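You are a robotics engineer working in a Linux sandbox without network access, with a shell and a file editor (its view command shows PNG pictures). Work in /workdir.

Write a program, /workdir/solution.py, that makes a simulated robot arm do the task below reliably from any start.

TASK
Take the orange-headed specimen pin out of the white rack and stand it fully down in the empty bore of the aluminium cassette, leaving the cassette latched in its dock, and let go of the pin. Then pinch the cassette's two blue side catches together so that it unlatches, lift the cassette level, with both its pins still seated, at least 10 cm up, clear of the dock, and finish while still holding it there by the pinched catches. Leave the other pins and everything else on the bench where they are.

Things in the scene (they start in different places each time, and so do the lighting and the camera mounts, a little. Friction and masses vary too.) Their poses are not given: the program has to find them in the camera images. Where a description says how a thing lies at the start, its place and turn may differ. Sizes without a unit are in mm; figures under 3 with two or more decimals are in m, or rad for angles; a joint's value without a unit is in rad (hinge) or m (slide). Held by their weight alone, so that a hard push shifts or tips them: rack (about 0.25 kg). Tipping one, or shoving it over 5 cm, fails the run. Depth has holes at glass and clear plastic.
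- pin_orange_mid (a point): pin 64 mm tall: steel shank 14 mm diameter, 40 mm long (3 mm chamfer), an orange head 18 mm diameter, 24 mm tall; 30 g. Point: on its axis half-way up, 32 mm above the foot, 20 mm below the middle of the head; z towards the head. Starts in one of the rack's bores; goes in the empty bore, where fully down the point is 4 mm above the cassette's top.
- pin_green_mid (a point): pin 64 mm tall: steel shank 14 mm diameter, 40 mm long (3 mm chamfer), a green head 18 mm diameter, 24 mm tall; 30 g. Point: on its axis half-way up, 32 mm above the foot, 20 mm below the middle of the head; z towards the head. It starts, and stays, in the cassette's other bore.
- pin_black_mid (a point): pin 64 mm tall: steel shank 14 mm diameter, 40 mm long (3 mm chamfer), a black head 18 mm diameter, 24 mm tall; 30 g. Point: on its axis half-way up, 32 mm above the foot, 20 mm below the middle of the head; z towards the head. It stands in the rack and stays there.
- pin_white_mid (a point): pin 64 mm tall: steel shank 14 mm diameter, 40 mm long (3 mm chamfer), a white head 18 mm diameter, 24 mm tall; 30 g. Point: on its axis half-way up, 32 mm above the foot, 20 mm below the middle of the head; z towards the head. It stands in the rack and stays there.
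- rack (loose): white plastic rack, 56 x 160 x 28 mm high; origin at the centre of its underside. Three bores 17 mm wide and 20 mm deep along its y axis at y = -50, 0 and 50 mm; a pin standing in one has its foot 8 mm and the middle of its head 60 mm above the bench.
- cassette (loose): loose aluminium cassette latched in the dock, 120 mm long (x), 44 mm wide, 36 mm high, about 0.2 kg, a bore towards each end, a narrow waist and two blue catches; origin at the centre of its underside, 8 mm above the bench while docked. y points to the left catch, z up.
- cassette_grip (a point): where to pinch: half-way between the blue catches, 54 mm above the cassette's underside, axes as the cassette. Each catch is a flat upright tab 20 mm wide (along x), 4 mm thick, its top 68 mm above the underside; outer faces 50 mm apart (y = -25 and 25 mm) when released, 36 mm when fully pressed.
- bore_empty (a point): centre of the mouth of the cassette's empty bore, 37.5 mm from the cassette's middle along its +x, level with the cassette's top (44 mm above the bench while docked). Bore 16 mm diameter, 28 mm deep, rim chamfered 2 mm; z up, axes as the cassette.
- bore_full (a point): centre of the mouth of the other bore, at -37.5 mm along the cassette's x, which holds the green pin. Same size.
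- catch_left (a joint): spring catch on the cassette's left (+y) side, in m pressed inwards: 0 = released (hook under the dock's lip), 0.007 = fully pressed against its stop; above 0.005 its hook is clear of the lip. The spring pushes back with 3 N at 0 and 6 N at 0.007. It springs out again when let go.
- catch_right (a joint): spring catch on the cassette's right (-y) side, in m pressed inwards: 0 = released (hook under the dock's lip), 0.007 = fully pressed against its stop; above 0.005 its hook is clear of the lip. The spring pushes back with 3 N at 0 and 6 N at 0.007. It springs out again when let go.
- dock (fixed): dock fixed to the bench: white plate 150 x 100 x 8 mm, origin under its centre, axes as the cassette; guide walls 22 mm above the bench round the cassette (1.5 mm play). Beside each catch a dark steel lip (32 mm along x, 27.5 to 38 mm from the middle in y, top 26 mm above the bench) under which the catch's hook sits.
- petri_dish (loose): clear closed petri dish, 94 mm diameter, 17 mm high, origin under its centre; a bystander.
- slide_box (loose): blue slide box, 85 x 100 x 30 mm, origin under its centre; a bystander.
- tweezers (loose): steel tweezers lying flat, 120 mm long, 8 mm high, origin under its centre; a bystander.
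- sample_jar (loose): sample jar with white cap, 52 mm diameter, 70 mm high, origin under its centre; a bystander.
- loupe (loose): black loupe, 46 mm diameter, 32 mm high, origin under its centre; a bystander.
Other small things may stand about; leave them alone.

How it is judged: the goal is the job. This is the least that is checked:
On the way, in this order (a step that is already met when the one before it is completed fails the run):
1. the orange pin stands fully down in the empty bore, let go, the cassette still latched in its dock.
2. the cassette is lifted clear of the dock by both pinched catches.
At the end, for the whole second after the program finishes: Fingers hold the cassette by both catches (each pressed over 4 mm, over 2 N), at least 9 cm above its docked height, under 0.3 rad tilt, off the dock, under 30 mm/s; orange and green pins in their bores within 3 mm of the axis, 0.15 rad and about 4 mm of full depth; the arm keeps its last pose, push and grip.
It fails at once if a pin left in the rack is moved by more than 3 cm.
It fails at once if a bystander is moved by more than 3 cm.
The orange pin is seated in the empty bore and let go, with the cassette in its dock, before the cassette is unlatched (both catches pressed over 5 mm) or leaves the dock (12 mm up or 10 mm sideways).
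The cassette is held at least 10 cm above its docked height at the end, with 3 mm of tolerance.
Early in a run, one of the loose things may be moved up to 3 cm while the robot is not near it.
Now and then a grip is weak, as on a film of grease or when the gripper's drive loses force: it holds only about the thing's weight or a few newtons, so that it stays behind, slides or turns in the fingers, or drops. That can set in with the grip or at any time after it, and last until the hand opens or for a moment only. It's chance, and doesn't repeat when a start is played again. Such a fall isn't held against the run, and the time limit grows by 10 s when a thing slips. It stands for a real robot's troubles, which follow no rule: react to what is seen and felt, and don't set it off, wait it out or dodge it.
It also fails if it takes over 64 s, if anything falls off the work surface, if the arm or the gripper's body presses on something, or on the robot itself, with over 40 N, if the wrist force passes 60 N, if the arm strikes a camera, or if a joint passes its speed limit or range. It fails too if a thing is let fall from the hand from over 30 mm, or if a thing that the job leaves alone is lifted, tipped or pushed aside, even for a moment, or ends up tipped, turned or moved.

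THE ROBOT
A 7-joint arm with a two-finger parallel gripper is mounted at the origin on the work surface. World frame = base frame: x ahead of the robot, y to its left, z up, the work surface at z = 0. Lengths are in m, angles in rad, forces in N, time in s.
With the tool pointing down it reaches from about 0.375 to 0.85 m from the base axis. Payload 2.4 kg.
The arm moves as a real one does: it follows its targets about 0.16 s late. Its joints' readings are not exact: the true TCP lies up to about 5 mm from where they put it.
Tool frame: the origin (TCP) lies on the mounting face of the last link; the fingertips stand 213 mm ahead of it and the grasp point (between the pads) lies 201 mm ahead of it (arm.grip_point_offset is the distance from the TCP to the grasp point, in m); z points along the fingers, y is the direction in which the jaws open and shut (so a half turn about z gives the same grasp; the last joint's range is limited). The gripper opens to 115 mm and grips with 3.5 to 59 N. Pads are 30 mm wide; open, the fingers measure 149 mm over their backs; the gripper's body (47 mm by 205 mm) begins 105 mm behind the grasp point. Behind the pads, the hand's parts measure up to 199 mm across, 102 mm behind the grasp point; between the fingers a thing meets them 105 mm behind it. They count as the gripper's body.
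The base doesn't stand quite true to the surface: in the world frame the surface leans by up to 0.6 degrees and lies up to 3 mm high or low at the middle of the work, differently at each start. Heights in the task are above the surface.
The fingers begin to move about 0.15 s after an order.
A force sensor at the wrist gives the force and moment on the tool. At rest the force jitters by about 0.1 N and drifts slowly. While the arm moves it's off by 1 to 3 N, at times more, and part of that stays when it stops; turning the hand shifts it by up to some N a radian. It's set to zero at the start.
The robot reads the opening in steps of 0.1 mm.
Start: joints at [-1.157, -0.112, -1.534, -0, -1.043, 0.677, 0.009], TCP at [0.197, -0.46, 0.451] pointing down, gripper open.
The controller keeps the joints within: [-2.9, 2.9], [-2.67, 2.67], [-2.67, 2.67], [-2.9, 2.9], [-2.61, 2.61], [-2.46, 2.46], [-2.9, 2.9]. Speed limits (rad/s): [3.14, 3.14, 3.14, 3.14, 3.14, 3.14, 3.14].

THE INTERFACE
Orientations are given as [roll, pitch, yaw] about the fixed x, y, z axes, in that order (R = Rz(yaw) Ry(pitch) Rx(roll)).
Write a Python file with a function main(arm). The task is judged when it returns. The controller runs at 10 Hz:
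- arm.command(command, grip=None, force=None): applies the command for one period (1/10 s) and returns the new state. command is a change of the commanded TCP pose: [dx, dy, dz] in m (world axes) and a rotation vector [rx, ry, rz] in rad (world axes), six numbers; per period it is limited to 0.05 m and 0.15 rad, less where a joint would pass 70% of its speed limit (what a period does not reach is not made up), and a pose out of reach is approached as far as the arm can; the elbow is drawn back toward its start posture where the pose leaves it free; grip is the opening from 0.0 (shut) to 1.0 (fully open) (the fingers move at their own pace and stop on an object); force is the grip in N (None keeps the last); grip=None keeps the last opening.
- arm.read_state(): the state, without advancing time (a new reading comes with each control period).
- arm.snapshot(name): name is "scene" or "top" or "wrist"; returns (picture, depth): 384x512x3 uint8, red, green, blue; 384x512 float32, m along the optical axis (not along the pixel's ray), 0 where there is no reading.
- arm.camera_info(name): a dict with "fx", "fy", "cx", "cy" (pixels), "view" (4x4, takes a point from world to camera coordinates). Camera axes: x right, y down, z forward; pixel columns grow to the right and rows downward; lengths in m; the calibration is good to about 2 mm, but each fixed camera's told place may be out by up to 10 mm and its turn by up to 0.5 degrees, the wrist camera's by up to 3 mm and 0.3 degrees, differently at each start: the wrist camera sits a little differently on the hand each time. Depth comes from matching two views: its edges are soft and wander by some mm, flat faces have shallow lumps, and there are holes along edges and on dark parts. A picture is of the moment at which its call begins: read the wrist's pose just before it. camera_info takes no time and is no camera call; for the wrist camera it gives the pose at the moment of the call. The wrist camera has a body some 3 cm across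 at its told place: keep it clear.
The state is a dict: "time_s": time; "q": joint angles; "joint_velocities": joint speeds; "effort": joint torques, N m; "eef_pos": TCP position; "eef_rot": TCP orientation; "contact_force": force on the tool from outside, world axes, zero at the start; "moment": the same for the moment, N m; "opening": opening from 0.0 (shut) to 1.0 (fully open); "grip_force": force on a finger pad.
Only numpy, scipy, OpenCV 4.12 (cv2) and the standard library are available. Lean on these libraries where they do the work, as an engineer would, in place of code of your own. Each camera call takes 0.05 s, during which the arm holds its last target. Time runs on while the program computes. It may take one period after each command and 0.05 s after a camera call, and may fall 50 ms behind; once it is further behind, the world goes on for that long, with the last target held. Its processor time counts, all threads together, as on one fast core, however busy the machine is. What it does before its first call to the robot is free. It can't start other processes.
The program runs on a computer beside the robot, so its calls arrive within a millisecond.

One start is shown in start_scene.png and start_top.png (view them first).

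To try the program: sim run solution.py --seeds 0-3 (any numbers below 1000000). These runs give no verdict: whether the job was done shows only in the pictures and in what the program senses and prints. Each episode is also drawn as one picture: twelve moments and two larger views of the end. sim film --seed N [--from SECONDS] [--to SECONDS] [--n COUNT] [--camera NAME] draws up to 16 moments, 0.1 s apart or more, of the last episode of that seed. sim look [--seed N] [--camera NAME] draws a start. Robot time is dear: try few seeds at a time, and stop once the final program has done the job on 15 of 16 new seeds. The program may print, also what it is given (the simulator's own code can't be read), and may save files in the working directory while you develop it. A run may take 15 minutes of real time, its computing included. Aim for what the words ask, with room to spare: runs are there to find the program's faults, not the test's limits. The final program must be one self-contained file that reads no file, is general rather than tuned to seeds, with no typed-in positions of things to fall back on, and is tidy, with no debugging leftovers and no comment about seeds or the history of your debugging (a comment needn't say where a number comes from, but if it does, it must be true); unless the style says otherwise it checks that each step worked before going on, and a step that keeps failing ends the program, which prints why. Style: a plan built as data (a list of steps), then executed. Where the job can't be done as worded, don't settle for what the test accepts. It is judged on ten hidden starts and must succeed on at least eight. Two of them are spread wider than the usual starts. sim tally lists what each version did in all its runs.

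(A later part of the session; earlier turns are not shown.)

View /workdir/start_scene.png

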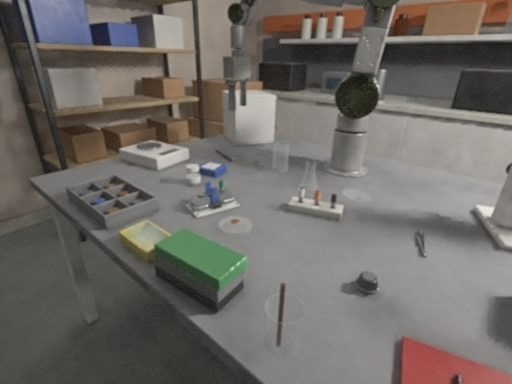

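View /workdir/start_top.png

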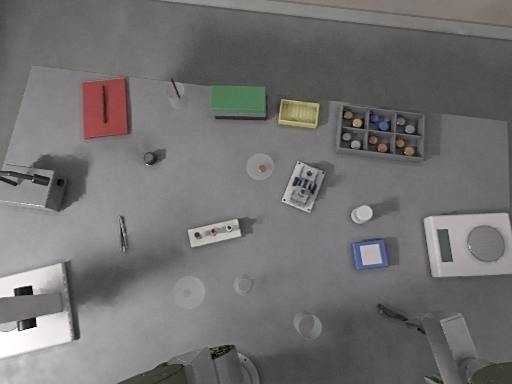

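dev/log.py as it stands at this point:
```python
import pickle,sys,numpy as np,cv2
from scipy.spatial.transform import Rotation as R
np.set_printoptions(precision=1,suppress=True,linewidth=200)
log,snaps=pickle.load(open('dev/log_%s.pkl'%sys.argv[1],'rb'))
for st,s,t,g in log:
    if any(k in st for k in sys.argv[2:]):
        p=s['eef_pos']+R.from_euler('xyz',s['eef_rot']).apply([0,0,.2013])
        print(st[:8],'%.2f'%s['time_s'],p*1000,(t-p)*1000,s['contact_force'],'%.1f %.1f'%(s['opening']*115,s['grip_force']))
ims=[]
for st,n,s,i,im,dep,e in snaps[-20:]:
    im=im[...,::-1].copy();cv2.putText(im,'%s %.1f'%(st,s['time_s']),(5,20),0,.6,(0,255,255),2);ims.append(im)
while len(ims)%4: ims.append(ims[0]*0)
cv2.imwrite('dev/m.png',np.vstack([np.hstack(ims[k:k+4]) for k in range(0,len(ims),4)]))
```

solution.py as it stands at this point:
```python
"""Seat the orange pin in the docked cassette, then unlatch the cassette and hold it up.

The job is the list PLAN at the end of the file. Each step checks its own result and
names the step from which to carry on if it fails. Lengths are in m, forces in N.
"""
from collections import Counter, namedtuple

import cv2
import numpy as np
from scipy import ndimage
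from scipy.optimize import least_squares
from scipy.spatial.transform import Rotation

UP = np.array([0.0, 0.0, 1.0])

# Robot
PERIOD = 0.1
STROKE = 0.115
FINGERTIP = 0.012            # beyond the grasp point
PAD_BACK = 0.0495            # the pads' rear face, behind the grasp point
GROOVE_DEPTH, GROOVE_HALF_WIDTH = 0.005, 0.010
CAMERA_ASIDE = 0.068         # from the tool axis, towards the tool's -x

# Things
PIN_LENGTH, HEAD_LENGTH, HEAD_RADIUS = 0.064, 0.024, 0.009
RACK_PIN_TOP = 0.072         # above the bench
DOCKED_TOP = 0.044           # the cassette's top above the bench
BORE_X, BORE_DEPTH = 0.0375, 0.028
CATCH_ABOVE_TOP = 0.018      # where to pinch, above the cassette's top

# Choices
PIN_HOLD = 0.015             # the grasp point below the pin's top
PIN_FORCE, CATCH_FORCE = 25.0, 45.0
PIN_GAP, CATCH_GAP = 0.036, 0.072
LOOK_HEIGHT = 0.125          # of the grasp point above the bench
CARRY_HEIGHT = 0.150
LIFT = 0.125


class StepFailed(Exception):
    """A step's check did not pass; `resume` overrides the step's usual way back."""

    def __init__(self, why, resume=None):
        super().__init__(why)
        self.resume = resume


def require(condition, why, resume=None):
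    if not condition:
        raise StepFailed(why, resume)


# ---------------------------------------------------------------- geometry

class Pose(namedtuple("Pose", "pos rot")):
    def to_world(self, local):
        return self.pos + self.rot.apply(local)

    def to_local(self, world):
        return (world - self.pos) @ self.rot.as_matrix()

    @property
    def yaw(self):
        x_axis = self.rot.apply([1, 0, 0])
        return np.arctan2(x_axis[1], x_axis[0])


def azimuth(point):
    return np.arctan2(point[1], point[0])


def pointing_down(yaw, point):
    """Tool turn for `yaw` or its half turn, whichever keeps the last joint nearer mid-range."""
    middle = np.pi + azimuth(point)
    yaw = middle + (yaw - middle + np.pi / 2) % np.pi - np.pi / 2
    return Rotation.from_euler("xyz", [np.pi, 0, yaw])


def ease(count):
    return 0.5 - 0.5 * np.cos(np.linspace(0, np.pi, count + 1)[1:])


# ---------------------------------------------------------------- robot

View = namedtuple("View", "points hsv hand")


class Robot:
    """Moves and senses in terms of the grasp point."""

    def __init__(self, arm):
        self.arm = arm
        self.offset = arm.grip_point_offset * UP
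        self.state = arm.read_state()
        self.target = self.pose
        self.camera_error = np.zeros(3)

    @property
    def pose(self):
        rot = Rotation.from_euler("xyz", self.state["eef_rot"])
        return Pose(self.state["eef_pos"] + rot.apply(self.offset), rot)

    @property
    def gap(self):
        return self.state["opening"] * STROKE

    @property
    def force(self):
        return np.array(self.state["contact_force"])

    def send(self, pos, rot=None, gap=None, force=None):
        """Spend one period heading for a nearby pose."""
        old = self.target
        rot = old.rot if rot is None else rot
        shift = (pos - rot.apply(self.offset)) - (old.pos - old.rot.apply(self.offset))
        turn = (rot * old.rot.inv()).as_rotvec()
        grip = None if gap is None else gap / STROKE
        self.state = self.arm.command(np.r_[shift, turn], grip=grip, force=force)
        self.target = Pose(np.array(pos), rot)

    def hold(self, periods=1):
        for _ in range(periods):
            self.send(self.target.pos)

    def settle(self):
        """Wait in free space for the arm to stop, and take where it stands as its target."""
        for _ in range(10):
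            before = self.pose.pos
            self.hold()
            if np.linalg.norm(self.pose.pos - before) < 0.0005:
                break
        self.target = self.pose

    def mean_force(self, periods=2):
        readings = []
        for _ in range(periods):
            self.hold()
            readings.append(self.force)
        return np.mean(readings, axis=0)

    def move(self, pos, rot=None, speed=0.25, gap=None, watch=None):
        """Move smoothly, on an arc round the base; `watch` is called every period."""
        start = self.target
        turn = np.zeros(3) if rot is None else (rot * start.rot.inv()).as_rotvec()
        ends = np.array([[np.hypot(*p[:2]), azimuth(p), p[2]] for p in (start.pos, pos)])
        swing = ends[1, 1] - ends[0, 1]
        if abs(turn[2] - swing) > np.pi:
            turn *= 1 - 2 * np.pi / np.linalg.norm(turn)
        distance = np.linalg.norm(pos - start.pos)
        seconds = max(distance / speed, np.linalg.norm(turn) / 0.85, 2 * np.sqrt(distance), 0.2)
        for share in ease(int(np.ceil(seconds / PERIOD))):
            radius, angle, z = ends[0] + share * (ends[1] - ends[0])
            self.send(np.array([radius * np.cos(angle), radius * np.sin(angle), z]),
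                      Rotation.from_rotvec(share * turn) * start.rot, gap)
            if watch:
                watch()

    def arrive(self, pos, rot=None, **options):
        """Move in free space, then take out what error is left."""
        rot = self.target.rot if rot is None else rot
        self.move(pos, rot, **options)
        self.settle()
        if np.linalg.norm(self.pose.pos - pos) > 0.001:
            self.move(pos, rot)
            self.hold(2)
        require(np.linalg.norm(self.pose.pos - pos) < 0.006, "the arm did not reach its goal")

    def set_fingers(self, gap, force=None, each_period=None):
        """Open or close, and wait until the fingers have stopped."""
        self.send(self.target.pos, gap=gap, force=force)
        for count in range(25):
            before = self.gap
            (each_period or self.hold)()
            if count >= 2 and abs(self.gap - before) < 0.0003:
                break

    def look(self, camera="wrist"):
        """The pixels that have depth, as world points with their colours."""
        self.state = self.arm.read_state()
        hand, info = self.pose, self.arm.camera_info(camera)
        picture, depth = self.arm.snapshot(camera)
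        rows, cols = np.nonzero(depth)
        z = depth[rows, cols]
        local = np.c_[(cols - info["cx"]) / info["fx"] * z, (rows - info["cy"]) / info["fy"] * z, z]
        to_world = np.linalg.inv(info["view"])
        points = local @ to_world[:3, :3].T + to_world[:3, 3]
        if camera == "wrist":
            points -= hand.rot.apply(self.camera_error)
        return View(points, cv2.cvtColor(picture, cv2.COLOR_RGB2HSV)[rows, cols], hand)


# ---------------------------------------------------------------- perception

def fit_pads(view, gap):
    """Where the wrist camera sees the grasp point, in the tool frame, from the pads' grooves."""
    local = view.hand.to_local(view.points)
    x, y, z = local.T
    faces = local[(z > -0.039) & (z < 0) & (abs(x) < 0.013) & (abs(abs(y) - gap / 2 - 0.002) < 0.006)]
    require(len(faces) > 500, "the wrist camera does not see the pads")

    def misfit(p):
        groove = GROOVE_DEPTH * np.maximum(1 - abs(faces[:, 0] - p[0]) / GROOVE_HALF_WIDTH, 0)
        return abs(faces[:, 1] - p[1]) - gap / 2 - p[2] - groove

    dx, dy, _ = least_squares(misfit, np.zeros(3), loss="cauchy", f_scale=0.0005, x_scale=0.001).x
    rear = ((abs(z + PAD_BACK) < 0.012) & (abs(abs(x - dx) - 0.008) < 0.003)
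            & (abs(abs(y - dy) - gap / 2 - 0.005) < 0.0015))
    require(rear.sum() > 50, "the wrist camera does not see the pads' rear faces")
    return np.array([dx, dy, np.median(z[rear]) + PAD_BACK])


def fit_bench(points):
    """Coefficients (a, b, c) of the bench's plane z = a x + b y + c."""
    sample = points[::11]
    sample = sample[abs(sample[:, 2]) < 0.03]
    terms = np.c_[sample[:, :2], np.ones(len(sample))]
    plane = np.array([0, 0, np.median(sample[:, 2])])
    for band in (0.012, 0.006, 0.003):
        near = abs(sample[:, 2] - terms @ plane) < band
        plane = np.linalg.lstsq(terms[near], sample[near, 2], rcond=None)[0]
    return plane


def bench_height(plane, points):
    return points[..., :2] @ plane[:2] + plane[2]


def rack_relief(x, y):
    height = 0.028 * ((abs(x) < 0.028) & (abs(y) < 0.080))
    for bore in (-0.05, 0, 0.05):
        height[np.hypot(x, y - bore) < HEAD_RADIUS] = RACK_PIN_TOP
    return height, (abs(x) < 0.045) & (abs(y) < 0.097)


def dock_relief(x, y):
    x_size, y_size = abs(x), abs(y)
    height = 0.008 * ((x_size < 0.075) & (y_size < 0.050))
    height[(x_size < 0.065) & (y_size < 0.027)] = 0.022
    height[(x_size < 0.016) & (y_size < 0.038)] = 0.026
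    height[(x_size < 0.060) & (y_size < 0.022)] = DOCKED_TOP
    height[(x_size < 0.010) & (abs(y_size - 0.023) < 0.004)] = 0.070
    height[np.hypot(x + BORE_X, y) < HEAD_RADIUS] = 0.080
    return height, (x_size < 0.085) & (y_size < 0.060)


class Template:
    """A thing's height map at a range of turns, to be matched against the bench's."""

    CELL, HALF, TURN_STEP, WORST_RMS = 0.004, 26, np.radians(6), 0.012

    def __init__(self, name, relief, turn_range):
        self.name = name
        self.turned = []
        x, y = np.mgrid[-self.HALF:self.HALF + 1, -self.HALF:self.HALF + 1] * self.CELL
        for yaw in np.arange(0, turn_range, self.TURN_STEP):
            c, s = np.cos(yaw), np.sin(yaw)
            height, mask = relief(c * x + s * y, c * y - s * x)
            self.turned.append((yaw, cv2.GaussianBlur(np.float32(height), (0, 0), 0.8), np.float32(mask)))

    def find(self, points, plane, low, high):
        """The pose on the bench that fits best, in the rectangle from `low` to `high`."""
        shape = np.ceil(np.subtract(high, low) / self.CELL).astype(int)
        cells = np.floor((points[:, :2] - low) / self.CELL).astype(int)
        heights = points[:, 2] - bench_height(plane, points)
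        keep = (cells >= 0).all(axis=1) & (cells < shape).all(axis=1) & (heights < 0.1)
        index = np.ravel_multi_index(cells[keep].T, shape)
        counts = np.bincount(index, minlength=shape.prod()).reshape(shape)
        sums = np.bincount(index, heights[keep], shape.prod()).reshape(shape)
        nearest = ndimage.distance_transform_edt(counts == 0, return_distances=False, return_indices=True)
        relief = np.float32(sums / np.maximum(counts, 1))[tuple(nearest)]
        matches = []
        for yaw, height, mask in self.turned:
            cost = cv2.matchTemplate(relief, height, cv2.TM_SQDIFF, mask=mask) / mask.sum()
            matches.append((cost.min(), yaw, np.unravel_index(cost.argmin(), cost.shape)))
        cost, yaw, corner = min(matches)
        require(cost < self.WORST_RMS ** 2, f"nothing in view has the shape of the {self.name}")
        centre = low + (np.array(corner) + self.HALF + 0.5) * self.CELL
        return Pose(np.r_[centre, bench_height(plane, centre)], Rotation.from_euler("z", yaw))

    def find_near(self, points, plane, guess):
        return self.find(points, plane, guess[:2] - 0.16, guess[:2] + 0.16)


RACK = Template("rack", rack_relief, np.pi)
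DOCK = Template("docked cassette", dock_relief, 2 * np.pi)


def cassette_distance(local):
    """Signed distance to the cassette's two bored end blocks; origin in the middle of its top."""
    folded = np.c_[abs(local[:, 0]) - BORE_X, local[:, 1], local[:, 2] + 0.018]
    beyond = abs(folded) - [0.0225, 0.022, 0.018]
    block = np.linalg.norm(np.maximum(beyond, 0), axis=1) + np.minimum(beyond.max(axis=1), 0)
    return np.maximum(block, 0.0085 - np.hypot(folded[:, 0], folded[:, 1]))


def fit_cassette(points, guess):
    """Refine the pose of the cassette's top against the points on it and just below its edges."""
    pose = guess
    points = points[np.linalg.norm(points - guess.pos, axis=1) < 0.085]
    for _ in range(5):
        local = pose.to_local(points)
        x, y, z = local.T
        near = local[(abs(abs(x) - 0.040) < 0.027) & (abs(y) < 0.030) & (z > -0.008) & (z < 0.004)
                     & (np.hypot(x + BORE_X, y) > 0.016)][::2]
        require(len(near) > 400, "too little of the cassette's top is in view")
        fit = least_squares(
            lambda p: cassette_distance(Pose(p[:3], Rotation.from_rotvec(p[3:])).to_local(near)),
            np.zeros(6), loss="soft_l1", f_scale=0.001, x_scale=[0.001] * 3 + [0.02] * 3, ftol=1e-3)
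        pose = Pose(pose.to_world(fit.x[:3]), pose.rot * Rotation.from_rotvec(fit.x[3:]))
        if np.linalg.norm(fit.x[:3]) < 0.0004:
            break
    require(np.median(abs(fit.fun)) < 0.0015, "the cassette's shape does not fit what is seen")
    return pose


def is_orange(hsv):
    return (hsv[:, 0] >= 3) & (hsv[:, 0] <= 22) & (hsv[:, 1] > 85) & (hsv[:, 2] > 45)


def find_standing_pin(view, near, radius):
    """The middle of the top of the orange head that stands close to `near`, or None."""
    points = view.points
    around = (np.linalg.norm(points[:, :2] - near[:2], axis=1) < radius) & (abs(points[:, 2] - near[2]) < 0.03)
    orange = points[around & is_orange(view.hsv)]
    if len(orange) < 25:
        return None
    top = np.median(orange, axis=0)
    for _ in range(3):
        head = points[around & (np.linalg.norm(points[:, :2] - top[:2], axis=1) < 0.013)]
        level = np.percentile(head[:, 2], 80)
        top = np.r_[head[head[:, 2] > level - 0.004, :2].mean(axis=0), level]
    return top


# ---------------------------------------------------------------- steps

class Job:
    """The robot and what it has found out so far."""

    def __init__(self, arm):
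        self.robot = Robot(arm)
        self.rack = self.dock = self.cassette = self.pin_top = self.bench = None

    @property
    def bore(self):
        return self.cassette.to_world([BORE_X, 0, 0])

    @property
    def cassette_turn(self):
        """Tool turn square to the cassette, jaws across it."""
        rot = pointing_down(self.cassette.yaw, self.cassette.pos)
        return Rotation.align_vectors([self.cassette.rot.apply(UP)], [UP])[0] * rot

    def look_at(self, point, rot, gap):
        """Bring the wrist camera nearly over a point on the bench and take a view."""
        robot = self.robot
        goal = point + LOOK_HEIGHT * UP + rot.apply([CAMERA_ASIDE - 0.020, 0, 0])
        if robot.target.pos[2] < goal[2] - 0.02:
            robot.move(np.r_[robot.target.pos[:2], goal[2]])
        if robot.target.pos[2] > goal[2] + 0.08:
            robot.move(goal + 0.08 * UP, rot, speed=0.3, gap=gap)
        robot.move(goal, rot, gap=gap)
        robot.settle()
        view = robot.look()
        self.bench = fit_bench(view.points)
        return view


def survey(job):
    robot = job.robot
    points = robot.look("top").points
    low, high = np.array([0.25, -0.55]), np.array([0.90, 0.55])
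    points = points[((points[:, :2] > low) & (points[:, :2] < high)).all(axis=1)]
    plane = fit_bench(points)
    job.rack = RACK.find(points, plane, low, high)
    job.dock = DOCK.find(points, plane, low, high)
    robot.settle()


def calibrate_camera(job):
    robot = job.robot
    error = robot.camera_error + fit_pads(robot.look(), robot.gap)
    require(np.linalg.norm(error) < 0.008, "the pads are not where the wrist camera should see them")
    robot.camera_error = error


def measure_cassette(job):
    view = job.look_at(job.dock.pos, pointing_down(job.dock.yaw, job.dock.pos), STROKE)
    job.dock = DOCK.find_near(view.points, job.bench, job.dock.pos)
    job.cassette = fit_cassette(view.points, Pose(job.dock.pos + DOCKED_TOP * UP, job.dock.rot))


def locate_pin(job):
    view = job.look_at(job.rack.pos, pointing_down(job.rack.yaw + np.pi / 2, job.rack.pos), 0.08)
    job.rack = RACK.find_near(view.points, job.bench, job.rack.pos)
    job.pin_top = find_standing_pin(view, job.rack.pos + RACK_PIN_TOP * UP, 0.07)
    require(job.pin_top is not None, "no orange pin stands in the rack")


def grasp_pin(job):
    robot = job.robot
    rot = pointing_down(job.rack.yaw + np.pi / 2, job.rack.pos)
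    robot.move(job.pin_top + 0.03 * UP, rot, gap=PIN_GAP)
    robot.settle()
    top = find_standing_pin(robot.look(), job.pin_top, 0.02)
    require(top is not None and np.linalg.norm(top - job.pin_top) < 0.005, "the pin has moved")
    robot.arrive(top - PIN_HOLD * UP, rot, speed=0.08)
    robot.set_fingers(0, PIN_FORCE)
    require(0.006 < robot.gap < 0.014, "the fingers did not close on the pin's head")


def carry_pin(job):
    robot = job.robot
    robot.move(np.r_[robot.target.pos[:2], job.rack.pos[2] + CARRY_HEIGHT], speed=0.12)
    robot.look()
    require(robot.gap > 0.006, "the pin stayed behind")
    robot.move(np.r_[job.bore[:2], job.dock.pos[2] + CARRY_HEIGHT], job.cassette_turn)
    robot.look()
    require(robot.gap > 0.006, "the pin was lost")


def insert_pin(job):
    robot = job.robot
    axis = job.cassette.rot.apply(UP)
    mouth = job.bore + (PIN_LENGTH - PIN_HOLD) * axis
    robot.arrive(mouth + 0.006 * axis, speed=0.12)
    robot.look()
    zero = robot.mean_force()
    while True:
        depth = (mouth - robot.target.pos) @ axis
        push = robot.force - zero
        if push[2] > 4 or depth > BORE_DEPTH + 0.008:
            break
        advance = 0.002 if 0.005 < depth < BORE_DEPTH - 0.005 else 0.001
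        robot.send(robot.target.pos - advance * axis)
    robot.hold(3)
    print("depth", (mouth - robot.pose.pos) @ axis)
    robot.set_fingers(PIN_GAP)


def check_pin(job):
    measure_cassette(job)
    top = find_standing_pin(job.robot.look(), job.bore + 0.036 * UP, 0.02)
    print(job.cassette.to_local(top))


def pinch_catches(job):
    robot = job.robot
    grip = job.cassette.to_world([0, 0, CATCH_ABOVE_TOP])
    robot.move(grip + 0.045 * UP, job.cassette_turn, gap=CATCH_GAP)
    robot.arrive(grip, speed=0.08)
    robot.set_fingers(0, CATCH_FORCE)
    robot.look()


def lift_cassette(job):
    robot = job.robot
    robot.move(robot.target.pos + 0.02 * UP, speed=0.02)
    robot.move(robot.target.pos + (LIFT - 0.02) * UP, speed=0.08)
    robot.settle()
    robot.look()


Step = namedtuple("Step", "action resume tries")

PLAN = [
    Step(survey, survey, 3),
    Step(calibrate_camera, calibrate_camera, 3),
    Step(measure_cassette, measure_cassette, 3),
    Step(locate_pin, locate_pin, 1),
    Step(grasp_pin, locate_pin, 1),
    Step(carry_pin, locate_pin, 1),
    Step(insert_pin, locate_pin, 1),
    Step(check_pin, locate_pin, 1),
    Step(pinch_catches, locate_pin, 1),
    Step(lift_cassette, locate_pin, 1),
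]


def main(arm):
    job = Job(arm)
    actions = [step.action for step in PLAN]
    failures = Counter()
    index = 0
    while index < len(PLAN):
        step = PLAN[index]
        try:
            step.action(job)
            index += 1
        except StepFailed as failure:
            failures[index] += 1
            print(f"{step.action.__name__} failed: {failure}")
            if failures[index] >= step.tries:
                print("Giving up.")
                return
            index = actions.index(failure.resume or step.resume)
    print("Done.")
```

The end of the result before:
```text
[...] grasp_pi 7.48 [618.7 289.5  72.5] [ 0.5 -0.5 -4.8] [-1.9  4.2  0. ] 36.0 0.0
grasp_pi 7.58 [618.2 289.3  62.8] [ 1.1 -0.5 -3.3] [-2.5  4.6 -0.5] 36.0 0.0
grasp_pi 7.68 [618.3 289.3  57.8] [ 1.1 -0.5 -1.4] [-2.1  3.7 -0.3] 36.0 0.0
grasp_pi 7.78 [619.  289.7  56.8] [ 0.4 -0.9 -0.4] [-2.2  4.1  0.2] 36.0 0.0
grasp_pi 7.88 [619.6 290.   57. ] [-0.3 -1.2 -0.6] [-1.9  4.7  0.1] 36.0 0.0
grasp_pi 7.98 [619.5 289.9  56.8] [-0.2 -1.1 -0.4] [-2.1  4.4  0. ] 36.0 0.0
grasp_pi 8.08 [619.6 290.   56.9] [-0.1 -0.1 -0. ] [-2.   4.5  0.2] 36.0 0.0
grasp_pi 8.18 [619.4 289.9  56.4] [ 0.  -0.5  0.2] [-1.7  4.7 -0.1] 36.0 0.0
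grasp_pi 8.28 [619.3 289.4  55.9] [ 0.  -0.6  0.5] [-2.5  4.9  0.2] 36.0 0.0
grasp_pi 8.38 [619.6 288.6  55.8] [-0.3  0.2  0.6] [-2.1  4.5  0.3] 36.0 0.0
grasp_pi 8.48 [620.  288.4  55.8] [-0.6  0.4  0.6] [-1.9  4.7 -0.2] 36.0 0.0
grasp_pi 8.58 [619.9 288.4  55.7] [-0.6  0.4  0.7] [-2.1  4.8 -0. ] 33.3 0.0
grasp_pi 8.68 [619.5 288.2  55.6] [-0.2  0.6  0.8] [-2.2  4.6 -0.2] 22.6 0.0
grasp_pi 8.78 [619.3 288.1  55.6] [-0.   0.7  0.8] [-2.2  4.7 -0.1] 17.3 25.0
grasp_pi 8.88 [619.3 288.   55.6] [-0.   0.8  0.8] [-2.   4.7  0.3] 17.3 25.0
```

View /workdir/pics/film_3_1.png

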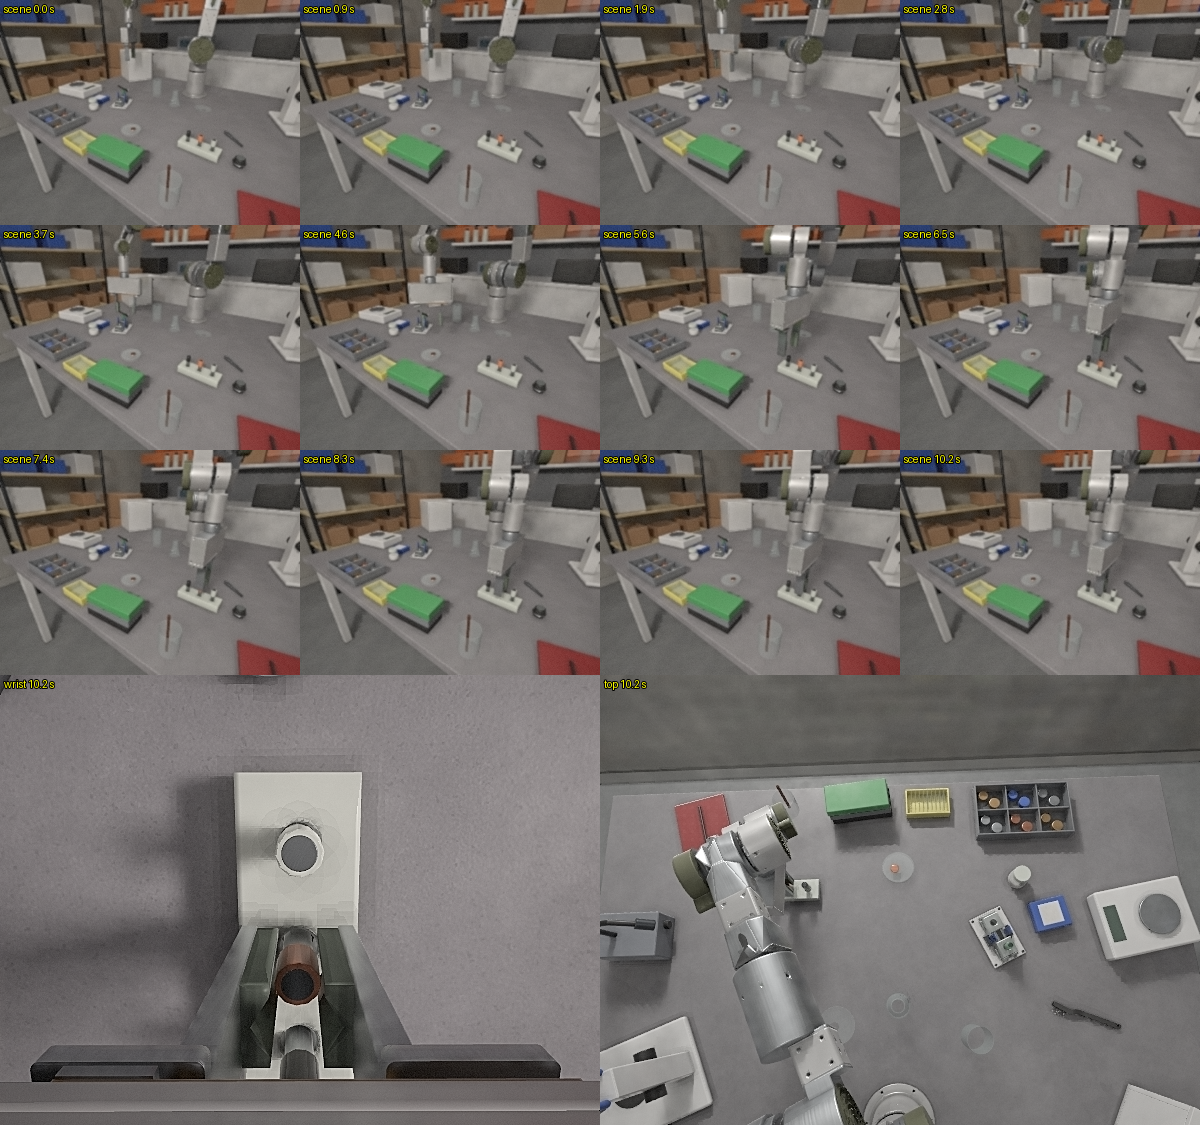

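```bash
cd /workdir; sed -i 's/0.006 < robot.gap < 0.014/0.016 < robot.gap < 0.020/' solution.py; cat solution.py dev/wrap.py > dev/run.py; sim run dev/run.py --seeds 1;  python3 dev/log.py 465_-294 carry insert pinch lift; ls dev
```

View /workdir/dev/m.png

```text
seed 1: ran (24.77 s, 0.38 s of it while the program computed)
  peaks (forces smoothed over 0.04 s; joint_speed as a share of its limit): {'wrist_N': 10.37, 'joint_speed': 0.26}
  printed:
    depth 0.026556891259084246
    [ 3.83085387e-02 -5.68757331e-05  3.63922617e-02]
    Done.
    survey@0.0 calibrate_camera@0.4 measure_cassette@0.4 locate_pin@3.4 grasp_pin@6.1 carry_pin@8.9 insert_pin@12.2 check_pin@16.7 pinch_catches@18.4 lift_cassette@20.6
    tag 468_-292 cam [ 1.8  2.  -2.2]
seed 1 drawn, picture: /workdir/pics/film_4_1.png
1 run
a.py
c2.pkl
cap.py
cap2.py
cap_0_742.pkl
d1.png
d2.png
d3.png
log.py
log_465_-294.pkl
log_468_-292.pkl
m.png
o.png
r1.png
r2.png
run.py
show.py
wrap.py
```

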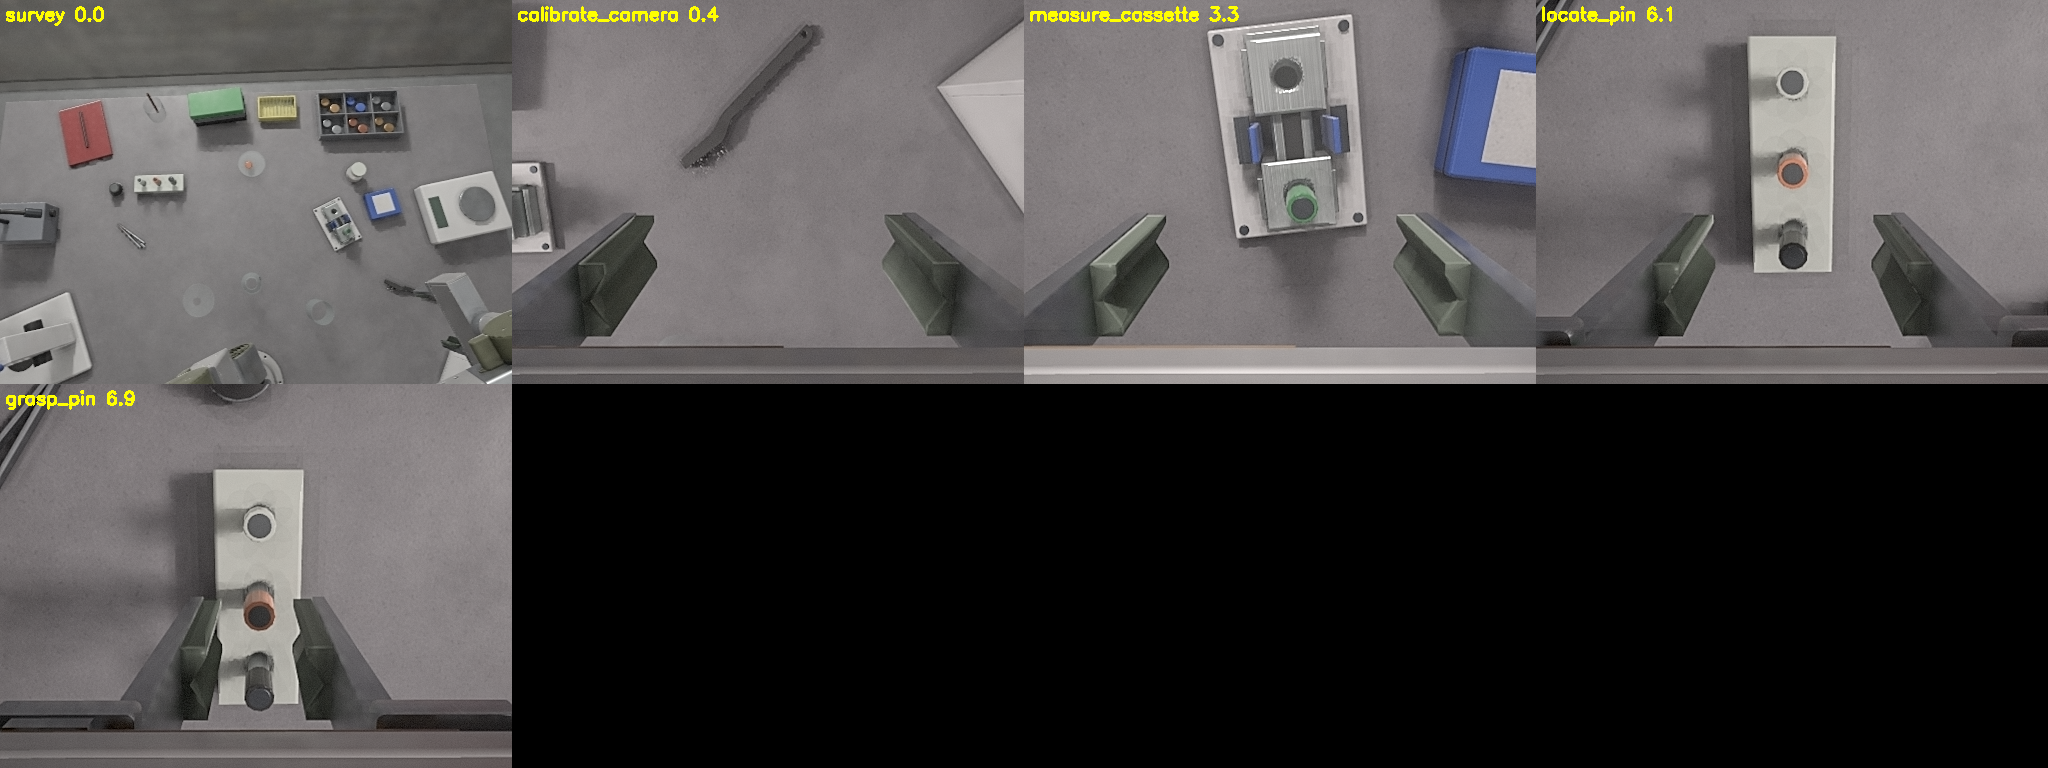

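```bash
cd /workdir; python3 dev/log.py 468_-292 carry insert pinch lift
```

View /workdir/dev/m.png

```text
carry_pi 8.97 [619.2 287.9  55.6] [0.4 0.8 0.9] [-2.   4.6  0.5] 17.8 5.0
carry_pi 9.07 [618.4 287.5  55.5] [1.2 1.2 4.5] [-1.7  4.8  0.3] 17.8 3.9
carry_pi 9.17 [615.7 286.2  58.1] [ 3.8  2.5 12. ] [-1.5  4.7 -2.6] 17.4 25.2
carry_pi 9.27 [615.9 286.4  72.8] [ 3.7  2.2 12.3] [-2.5  5.1 -1.4] 17.3 25.0
carry_pi 9.37 [619.4 287.9  93.3] [0.2 0.8 9.5] [-2.   3.6  0.1] 17.3 25.0
carry_pi 9.47 [620.  288.3 112.2] [-0.4  0.3  8.3] [-2.9  5.6 -0.4] 17.3 25.0
carry_pi 9.57 [620.2 288.3 128.1] [-0.6  0.4  7.4] [-1.9  5.3  1. ] 17.3 25.0
carry_pi 9.67 [620.2 288.4 139.9] [-0.7  0.2  5.6] [-1.6  4.3  0.3] 17.3 25.0
carry_pi 9.82 [619.7 288.1 146.9] [-0.1  0.6  2.2] [-1.7  4.8  0.5] 17.3 25.0
carry_pi 9.92 [619.2 286.1 147. ] [ 1.1 -0.1  2.1] [-2.8  5.3 -0.8] 17.3 25.0
carry_pi 10.02 [621.7 280.6 148.8] [ 0.6 -2.6  0.3] [-2.1  6.  -1.1] 17.3 25.0
carry_pi 10.12 [625.5 269.7 151.2] [ 0.  -5.  -2.1] [-1.2  4.8  1.4] 17.3 25.0
carry_pi 10.22 [627.8 252.8 150. ] [ 1.8 -6.4 -0.9] [-1.5  4.   1.6] 17.3 25.0
carry_pi 10.32 [631.7 231.6 149. ] [ 2.1 -8.1  0.2] [ 0.1  3.4 -0.4] 17.3 25.0
carry_pi 10.42 [635.9 206.3 149.3] [  1.8 -10.1   0. ] [-2.4  4.9 -0.9] 17.3 25.0
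carry_pi 10.52 [639.6 177.1 149.6] [  1.2 -11.9  -0.2] [-0.4  2.6 -1.5] 17.3 25.0
carry_pi 10.62 [642.  144.4 149.7] [  0.6 -13.3  -0.3] [ 0.5  4.6 -1.7] 17.3 25.0
carry_pi 10.72 [642.7 109.2 150. ] [ -0.4 -14.7  -0.4] [-2.   4.1  0.6] 17.3 25.0
carry_pi 10.82 [641.3  72.  150.1] [ -1.4 -15.6  -0.5] [-3.3  6.8 -0.5] 17.3 25.0
carry_pi 10.92 [637.7  33.6 150.4] [ -2.6 -15.9  -0.7] [0.7 5.8 1.7] 17.3 25.0
carry_pi 11.02 [631.5  -5.1 150.6] [ -3.8 -16.   -0.8] [-1.6  3.7  0.4] 17.3 25.0
carry_pi 11.12 [622.9 -43.2 150.8] [ -4.8 -15.6  -0.9] [0.6 4.  0.8] 17.3 25.0
carry_pi 11.22 [612.1 -79.9 151. ] [ -5.8 -14.9  -1.1] [0.  5.9 0.4] 17.3 25.0
carry_pi 11.32 [ 599.6 -114.5  151.2] [ -6.5 -13.9  -1.2] [-0.6  8.4  0.3] 17.3 25.0
carry_pi 11.42 [ 585.8 -146.5  151.4] [ -7.  -12.7  -1.3] [ 1.5  4.8 -2.5] 17.3 25.0
carry_pi 11.52 [ 571.4 -175.3  151.6] [ -7.1 -11.3  -1.4] [ 0.5  2.  -1. ] 17.3 25.0
carry_pi 11.62 [ 556.9 -200.8  151.8] [-7.  -9.8 -1.4] [-1.9  3.  -0.7] 17.3 25.0
carry_pi 11.72 [ 543.1 -222.5  151.9] [-6.6 -8.2 -1.6] [0.5 1.2 0.3] 17.3 25.0
carry_pi 11.82 [ 530.6 -240.6  152. ] [-5.8 -6.6 -1.6] [0.9 4.5 0.2] 17.3 25.0
carry_pi 11.92 [ 519.8 -255.   152.1] [-4.9 -4.9 -1.6] [0.3 4.  0.6] 17.3 25.0
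carry_pi 12.02 [ 511.7 -265.3  151.6] [-4.1 -3.6 -1.1] [ 2.3  2.4 -0.7] 17.3 25.0
carry_pi 12.12 [ 505.9 -271.6  150.7] [-2.7 -2.7 -0.2] [ 0.5  3.9 -1.2] 17.3 25.0
insert_p 12.27 [ 502.8 -275.5  149.9] [-1.1 -0.6  0.6] [ 0.5  3.9 -0.3] 17.3 25.0
insert_p 12.37 [ 502.1 -275.6  147.3] [-0.4 -0.5 -1.7] [ 0.5  3.3 -0.1] 17.3 25.0
insert_p 12.47 [ 502.8 -276.1  140.1] [-0.9 -0.1 -7.4] [0.2 4.1 1.8] 17.3 25.0
insert_p 12.57 [ 502.8 -276.3  125. ] [-0.6 -0.1 -8.3] [1.2 3.7 0.6] 17.3 25.0
insert_p 12.67 [ 500.9 -275.5  109.4] [ 1.5 -1.  -5.5] [1.1 3.4 0.1] 17.3 25.0
insert_p 12.77 [ 500.8 -275.6  100.9] [ 1.6 -0.9 -1.9] [-0.1  3.  -0.5] 17.3 25.0
insert_p 12.87 [ 502.  -276.4   99.1] [ 0.4 -0.2 -0.1] [ 0.9  3.6 -0.8] 17.3 25.0
insert_p 12.97 [ 503.  -277.    99.3] [-0.5  0.4 -0.4] [ 0.8  3.8 -0. ] 17.3 25.0
insert_p 13.07 [ 502.9 -276.9   99. ] [-0.4  0.4 -0.1] [ 0.6  3.7 -0.2] 17.3 25.0
insert_p 13.22 [ 502.8 -276.9   98.8] [ 0.1 -0.   0.2] [ 0.9  3.5 -0. ] 17.3 25.0
insert_p 13.32 [ 502.7 -276.8   98.5] [ 0.2 -0.1  0.5] [ 0.8  4.1 -0.4] 17.3 25.0
insert_p 13.42 [ 502.5 -276.8   98.2] [ 0.4 -0.2  0.8] [ 0.6  3.6 -0.2] 17.3 25.0
insert_p 13.52 [ 502.6 -276.8   97.6] [ 0.2 -0.1  0.4] [ 0.7  3.8 -0.1] 17.3 25.0
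insert_p 13.62 [ 502.5 -276.8   96.6] [ 0.3 -0.1  0.4] [ 0.5  3.6 -0.4] 17.3 25.0
insert_p 13.72 [ 502.4 -276.8   95.6] [ 0.4 -0.1  0.4] [ 0.3  3.6 -0.6] 17.3 25.0
insert_p 13.82 [ 502.3 -277.    94.6] [0.5 0.1 0.4] [ 1.   3.4 -0.7] 17.3 25.0
insert_p 13.92 [ 502.3 -277.    93.6] [0.5 0.1 0.4] [ 0.5  3.9 -0.2] 17.3 25.0
insert_p 14.02 [ 502.3 -277.    92.7] [0.5 0.1 0.3] [ 0.7  3.5 -0.6] 17.3 25.0
insert_p 14.12 [ 502.3 -277.    91.7] [0.5 0.1 0.3] [ 0.8  3.6 -0.4] 17.3 25.0
insert_p 14.22 [ 502.2 -276.9   90.7] [0.6 0.  0.3] [ 0.4  3.5 -0.1] 17.3 25.0
insert_p 14.32 [ 502.1 -276.9   89.6] [0.6 0.  0.4] [ 0.2  3.7 -0.2] 17.3 25.0
insert_p 14.42 [ 502.1 -276.9   88.6] [0.6 0.1 0.4] [ 0.   3.6 -0.5] 17.3 25.0
insert_p 14.52 [ 502.1 -276.9   87.7] [0.6 0.1 0.3] [-0.   3.9 -0.3] 17.3 25.0
insert_p 14.62 [ 502.1 -277.    86.6] [0.5 0.1 0.4] [ 0.3  3.9 -0.2] 17.3 25.0
insert_p 14.72 [ 502.2 -277.    85.1] [ 0.5  0.2 -0.1] [0.1 3.4 0.1] 17.3 25.0
insert_p 14.82 [ 502.1 -276.9   83. ] [ 0.5  0.1 -0. ] [ 0.2  3.4 -0.3] 17.3 25.0
insert_p 14.92 [ 502.1 -276.9   81. ] [ 0.5  0.2 -0. ] [ 0.2  3.8 -0.2] 17.3 25.0
insert_p 15.02 [ 502.  -276.9   79.1] [ 0.6  0.1 -0.1] [ 0.2  2.9 -0. ] 17.3 25.0
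insert_p 15.12 [ 502.  -276.9   77.1] [ 0.5  0.1 -0.1] [-0.1  3.4 -0.2] 17.3 25.0
insert_p 15.22 [ 502.  -276.9   75.1] [ 0.5  0.2 -0.1] [-0.1  3.6 -0.7] 17.3 25.0
insert_p 15.32 [ 502.  -276.9   73.1] [ 0.5  0.2 -0.1] [ 0.3  4.  -0.8] 17.3 25.0
insert_p 15.42 [ 502.  -276.9   71.1] [ 0.5  0.2 -0.1] [0.6 3.3 0.3] 17.3 25.0
insert_p 15.52 [ 501.9 -276.8   69.1] [ 0.5  0.1 -0.1] [ 0.4  3.9 -0.1] 17.3 25.0
insert_p 15.62 [ 501.9 -276.8   67.7] [0.6 0.1 0.3] [ 0.2  3.5 -0.4] 17.3 25.0
insert_p 15.72 [ 501.9 -276.8   66.8] [0.5 0.2 0.2] [ 0.3  3.7 -0.5] 17.3 25.0
insert_p 15.82 [ 502.1 -276.8   66.5] [ 0.3  0.2 -0.5] [-0.3  4.1  4.6] 17.3 25.0
insert_p 15.92 [ 502.2 -276.9   66.4] [ 0.2  0.2 -1.4] [-0.9  5.   8.8] 17.3 25.0
insert_p 16.02 [ 502.2 -276.9   66.4] [ 0.1  0.3 -1.4] [-1.1  5.   9.9] 17.3 25.0
insert_p 16.12 [ 502.3 -276.9   66.4] [ 0.1  0.3 -1.4] [-1.3  5.1 10. ] 17.3 25.0
insert_p 16.22 [ 502.3 -276.9   66.4] [ 0.1  0.3 -1.4] [-1.3  4.9 10.2] 17.3 25.0
insert_p 16.32 [ 503.3 -277.5   65.7] [-0.9  0.9 -0.7] [2.1 3.3 0.4] 20.0 0.0
insert_p 16.42 [ 501.9 -276.7   63.8] [0.5 0.1 1.3] [-0.2  4.1 -0.5] 30.7 0.0
insert_p 16.52 [ 502.2 -276.9   63.9] [0.2 0.3 1.1] [ 0.2  3.8 -0. ] 35.4 0.0
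insert_p 16.62 [ 502.  -276.8   63.7] [0.3 0.1 1.3] [ 0.5  4.  -0. ] 36.0 0.0
insert_p 16.72 [ 502.2 -276.9   63.9] [0.1 0.3 1.1] [0.5 3.9 0.2] 36.0 0.0
pinch_ca 18.48 [ 421.7 -313.6  124.6] [ 0.1  0.1 -0. ] [0.7 3.5 0.3] 115.0 0.0
pinch_ca 18.57 [ 422.  -313.2  124.2] [ 4.3  1.5 -1.2] [-1.5  2.6  0.8] 112.4 0.0
pinch_ca 18.68 [ 430.9 -309.6  120.2] [ 6.8  3.1 -1.5] [ 0.4  2.4 -0. ] 101.6 0.0
pinch_ca 18.77 [ 444.2 -304.3  115.6] [ 7.7  4.5 -2.2] [-0.5  4.6  1.1] 89.5 0.0
pinch_ca 18.88 [ 456.  -297.7  110.4] [ 7.4  3.8 -1.3] [1.  3.7 0.9] 77.2 0.0
pinch_ca 18.98 [ 463.3 -293.3  107.3] [4.4 1.7 0.2] [ 1.1  5.  -0.2] 72.6 0.0
pinch_ca 19.07 [ 466.1 -292.2  105.3] [ 1.5  0.7 -0.8] [ 0.6  3.2 -0. ] 72.0 0.0
pinch_ca 19.18 [ 467.9 -292.7  101.9] [-0.2  1.2 -5.6] [-0.7  3.2  0.6] 72.0 0.0
pinch_ca 19.27 [ 469.8 -293.8   93.2] [-2.2  2.3 -8.2] [2.3 3.1 0.8] 72.0 0.0
pinch_ca 19.38 [ 467.4 -291.9   80. ] [ 0.3  0.4 -6.3] [ 0.3  3.  -0.3] 72.0 0.0
pinch_ca 19.48 [ 466.7 -291.5   70. ] [ 1.  -0.  -4.5] [ 0.3  3.3 -0.8] 72.0 0.0
pinch_ca 19.57 [ 466.7 -291.5   64.8] [ 1.  -0.1 -2.3] [ 0.7  3.9 -0.6] 72.0 0.0
pinch_ca 19.68 [ 467.3 -291.7   63.5] [ 0.4  0.2 -1. ] [-0.   3.5  0.1] 72.0 0.0
pinch_ca 19.77 [ 467.9 -291.9   63.5] [-0.2  0.4 -1. ] [ 0.8  3.3 -0.1] 72.0 0.0
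pinch_ca 19.88 [ 467.8 -291.8   63.3] [-0.2  0.2 -0.8] [ 0.7  3.7 -0.1] 72.0 0.0
pinch_ca 19.98 [ 467.7 -291.7   63.1] [ 0.1 -0.   0.1] [ 0.4  3.6 -0.1] 72.0 0.0
pinch_ca 20.07 [ 467.7 -291.7   63. ] [ 0.2 -0.1  0.2] [ 0.4  3.6 -0.1] 69.4 0.0
pinch_ca 20.18 [ 467.6 -291.6   62.8] [ 0.2 -0.2  0.5] [0.4 3.9 0.3] 58.6 0.0
pinch_ca 20.27 [ 467.7 -291.8   62.8] [0.1 0.  0.5] [ 0.5  4.2 -1.8] 46.5 3.8
pinch_ca 20.38 [ 467.7 -291.7   62.9] [ 0.2 -0.   0.4] [ 0.1  3.2 16.6] 34.3 19.2
pinch_ca 20.48 [ 468.1 -292.2   63.6] [-0.3  0.5 -0.3] [-0.1  3.8  8. ] 31.2 45.1
pinch_ca 20.57 [ 468.1 -292.2   63.6] [-0.3  0.4 -0.3] [-0.2  3.4  7.2] 31.2 45.1
lift_cas 20.73 [ 468.2 -292.2   63.6] [-0.3  0.4 -0.3] [-0.1  3.5  8.1] 31.2 45.1
lift_cas 20.82 [ 468.2 -292.2   63.6] [-0.3  0.4  0.1] [-0.1  3.6  8.1] 31.2 45.1
lift_cas 20.93 [ 468.1 -292.1   63.5] [-0.3  0.4  1.3] [-0.1  3.4  8. ] 31.2 45.1
lift_cas 21.02 [ 468.2 -292.2   63.6] [-0.3  0.4  3.2] [-0.1  3.4  7.9] 31.2 45.1
lift_cas 21.12 [ 468.2 -292.2   63.6] [-0.3  0.4  5.5] [0.3 3.2 6.9] 31.2 45.1
lift_cas 21.23 [ 467.3 -291.4   63.7] [ 0.5 -0.4  8.1] [ 1.1  2.8 -4. ] 30.9 44.9
lift_cas 21.32 [ 466.2 -291.4   66.9] [ 1.6 -0.4  7.8] [ 0.8  1.4 -4.2] 30.9 44.9
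lift_cas 21.43 [ 466.9 -291.2   72.6] [ 0.9 -0.6  4.9] [ 1.3  2.9 -2.7] 30.9 44.9
lift_cas 21.52 [ 466.8 -291.2   76.4] [ 1.1 -0.5  3.4] [ 0.2  3.2 -3. ] 30.9 44.9
lift_cas 21.62 [ 466.9 -290.9   79.2] [ 0.9 -0.8  2.5] [ 0.3  3.3 -3.1] 30.9 44.9
lift_cas 21.73 [ 467.1 -291.1   81. ] [ 0.7 -0.7  1.9] [ 0.5  3.1 -2. ] 30.9 44.9
lift_cas 21.82 [ 467.3 -291.2   82.1] [ 0.5 -0.5  1.2] [ 0.8  3.8 -2.5] 30.9 44.9
lift_cas 21.93 [ 467.1 -291.1   83.2] [ 0.7 -0.7  1.4] [ 0.4  3.4 -3.5] 30.9 44.9
lift_cas 22.02 [ 466.9 -291.    86.1] [ 0.9 -0.8  2.4] [ 0.3  3.7 -3.5] 30.9 44.9
lift_cas 22.12 [ 467.3 -291.1   91.6] [ 0.5 -0.6  3.2] [ 1.1  4.1 -4.1] 30.9 44.9
lift_cas 22.23 [ 467.5 -291.3   99.2] [ 0.4 -0.4  3.9] [ 1.5  3.5 -3.3] 30.9 44.9
lift_cas 22.32 [ 467.6 -291.3  108.4] [ 0.2 -0.4  4.6] [ 0.9  3.5 -3.4] 30.9 44.9
lift_cas 22.43 [ 467.7 -291.4  119. ] [ 0.1 -0.3  5.1] [ 1.3  2.9 -3.1] 30.9 44.9
lift_cas 22.52 [ 467.8 -291.5  130.3] [ 0.  -0.3  5.5] [ 0.5  3.2 -2.7] 30.9 44.9
lift_cas 22.62 [ 467.9 -291.5  141.9] [-0.  -0.3  5.6] [ 0.2  3.4 -2.4] 30.9 44.9
lift_cas 22.73 [ 467.8 -291.5  153. ] [-0.  -0.2  5.5] [ 1.2  2.3 -2.4] 30.9 44.9
lift_cas 22.82 [ 467.9 -291.5  163.3] [-0.1 -0.2  5.2] [ 1.1  3.8 -2.2] 30.9 44.9
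lift_cas 22.93 [ 467.9 -291.5  172.2] [-0.  -0.2  4.6] [ 0.9  4.  -2.1] 30.9 44.9
lift_cas 23.02 [ 467.8 -291.5  179.2] [ 0.  -0.3  3.9] [ 0.7  3.7 -2.8] 30.9 44.9
lift_cas 23.12 [ 467.8 -291.5  184. ] [ 0.  -0.3  3. ] [ 0.2  3.8 -3.5] 30.9 44.9
lift_cas 23.23 [ 467.7 -291.4  186.4] [ 0.1 -0.3  1.9] [ 1.   3.5 -2.7] 30.9 44.9
lift_cas 23.32 [ 467.5 -291.3  187. ] [ 0.3 -0.5  1.3] [ 0.3  3.7 -2.8] 30.9 44.9
lift_cas 23.43 [ 467.4 -291.2  187.1] [ 0.5 -0.6  1.2] [ 0.6  3.8 -2.8] 30.9 44.9
```

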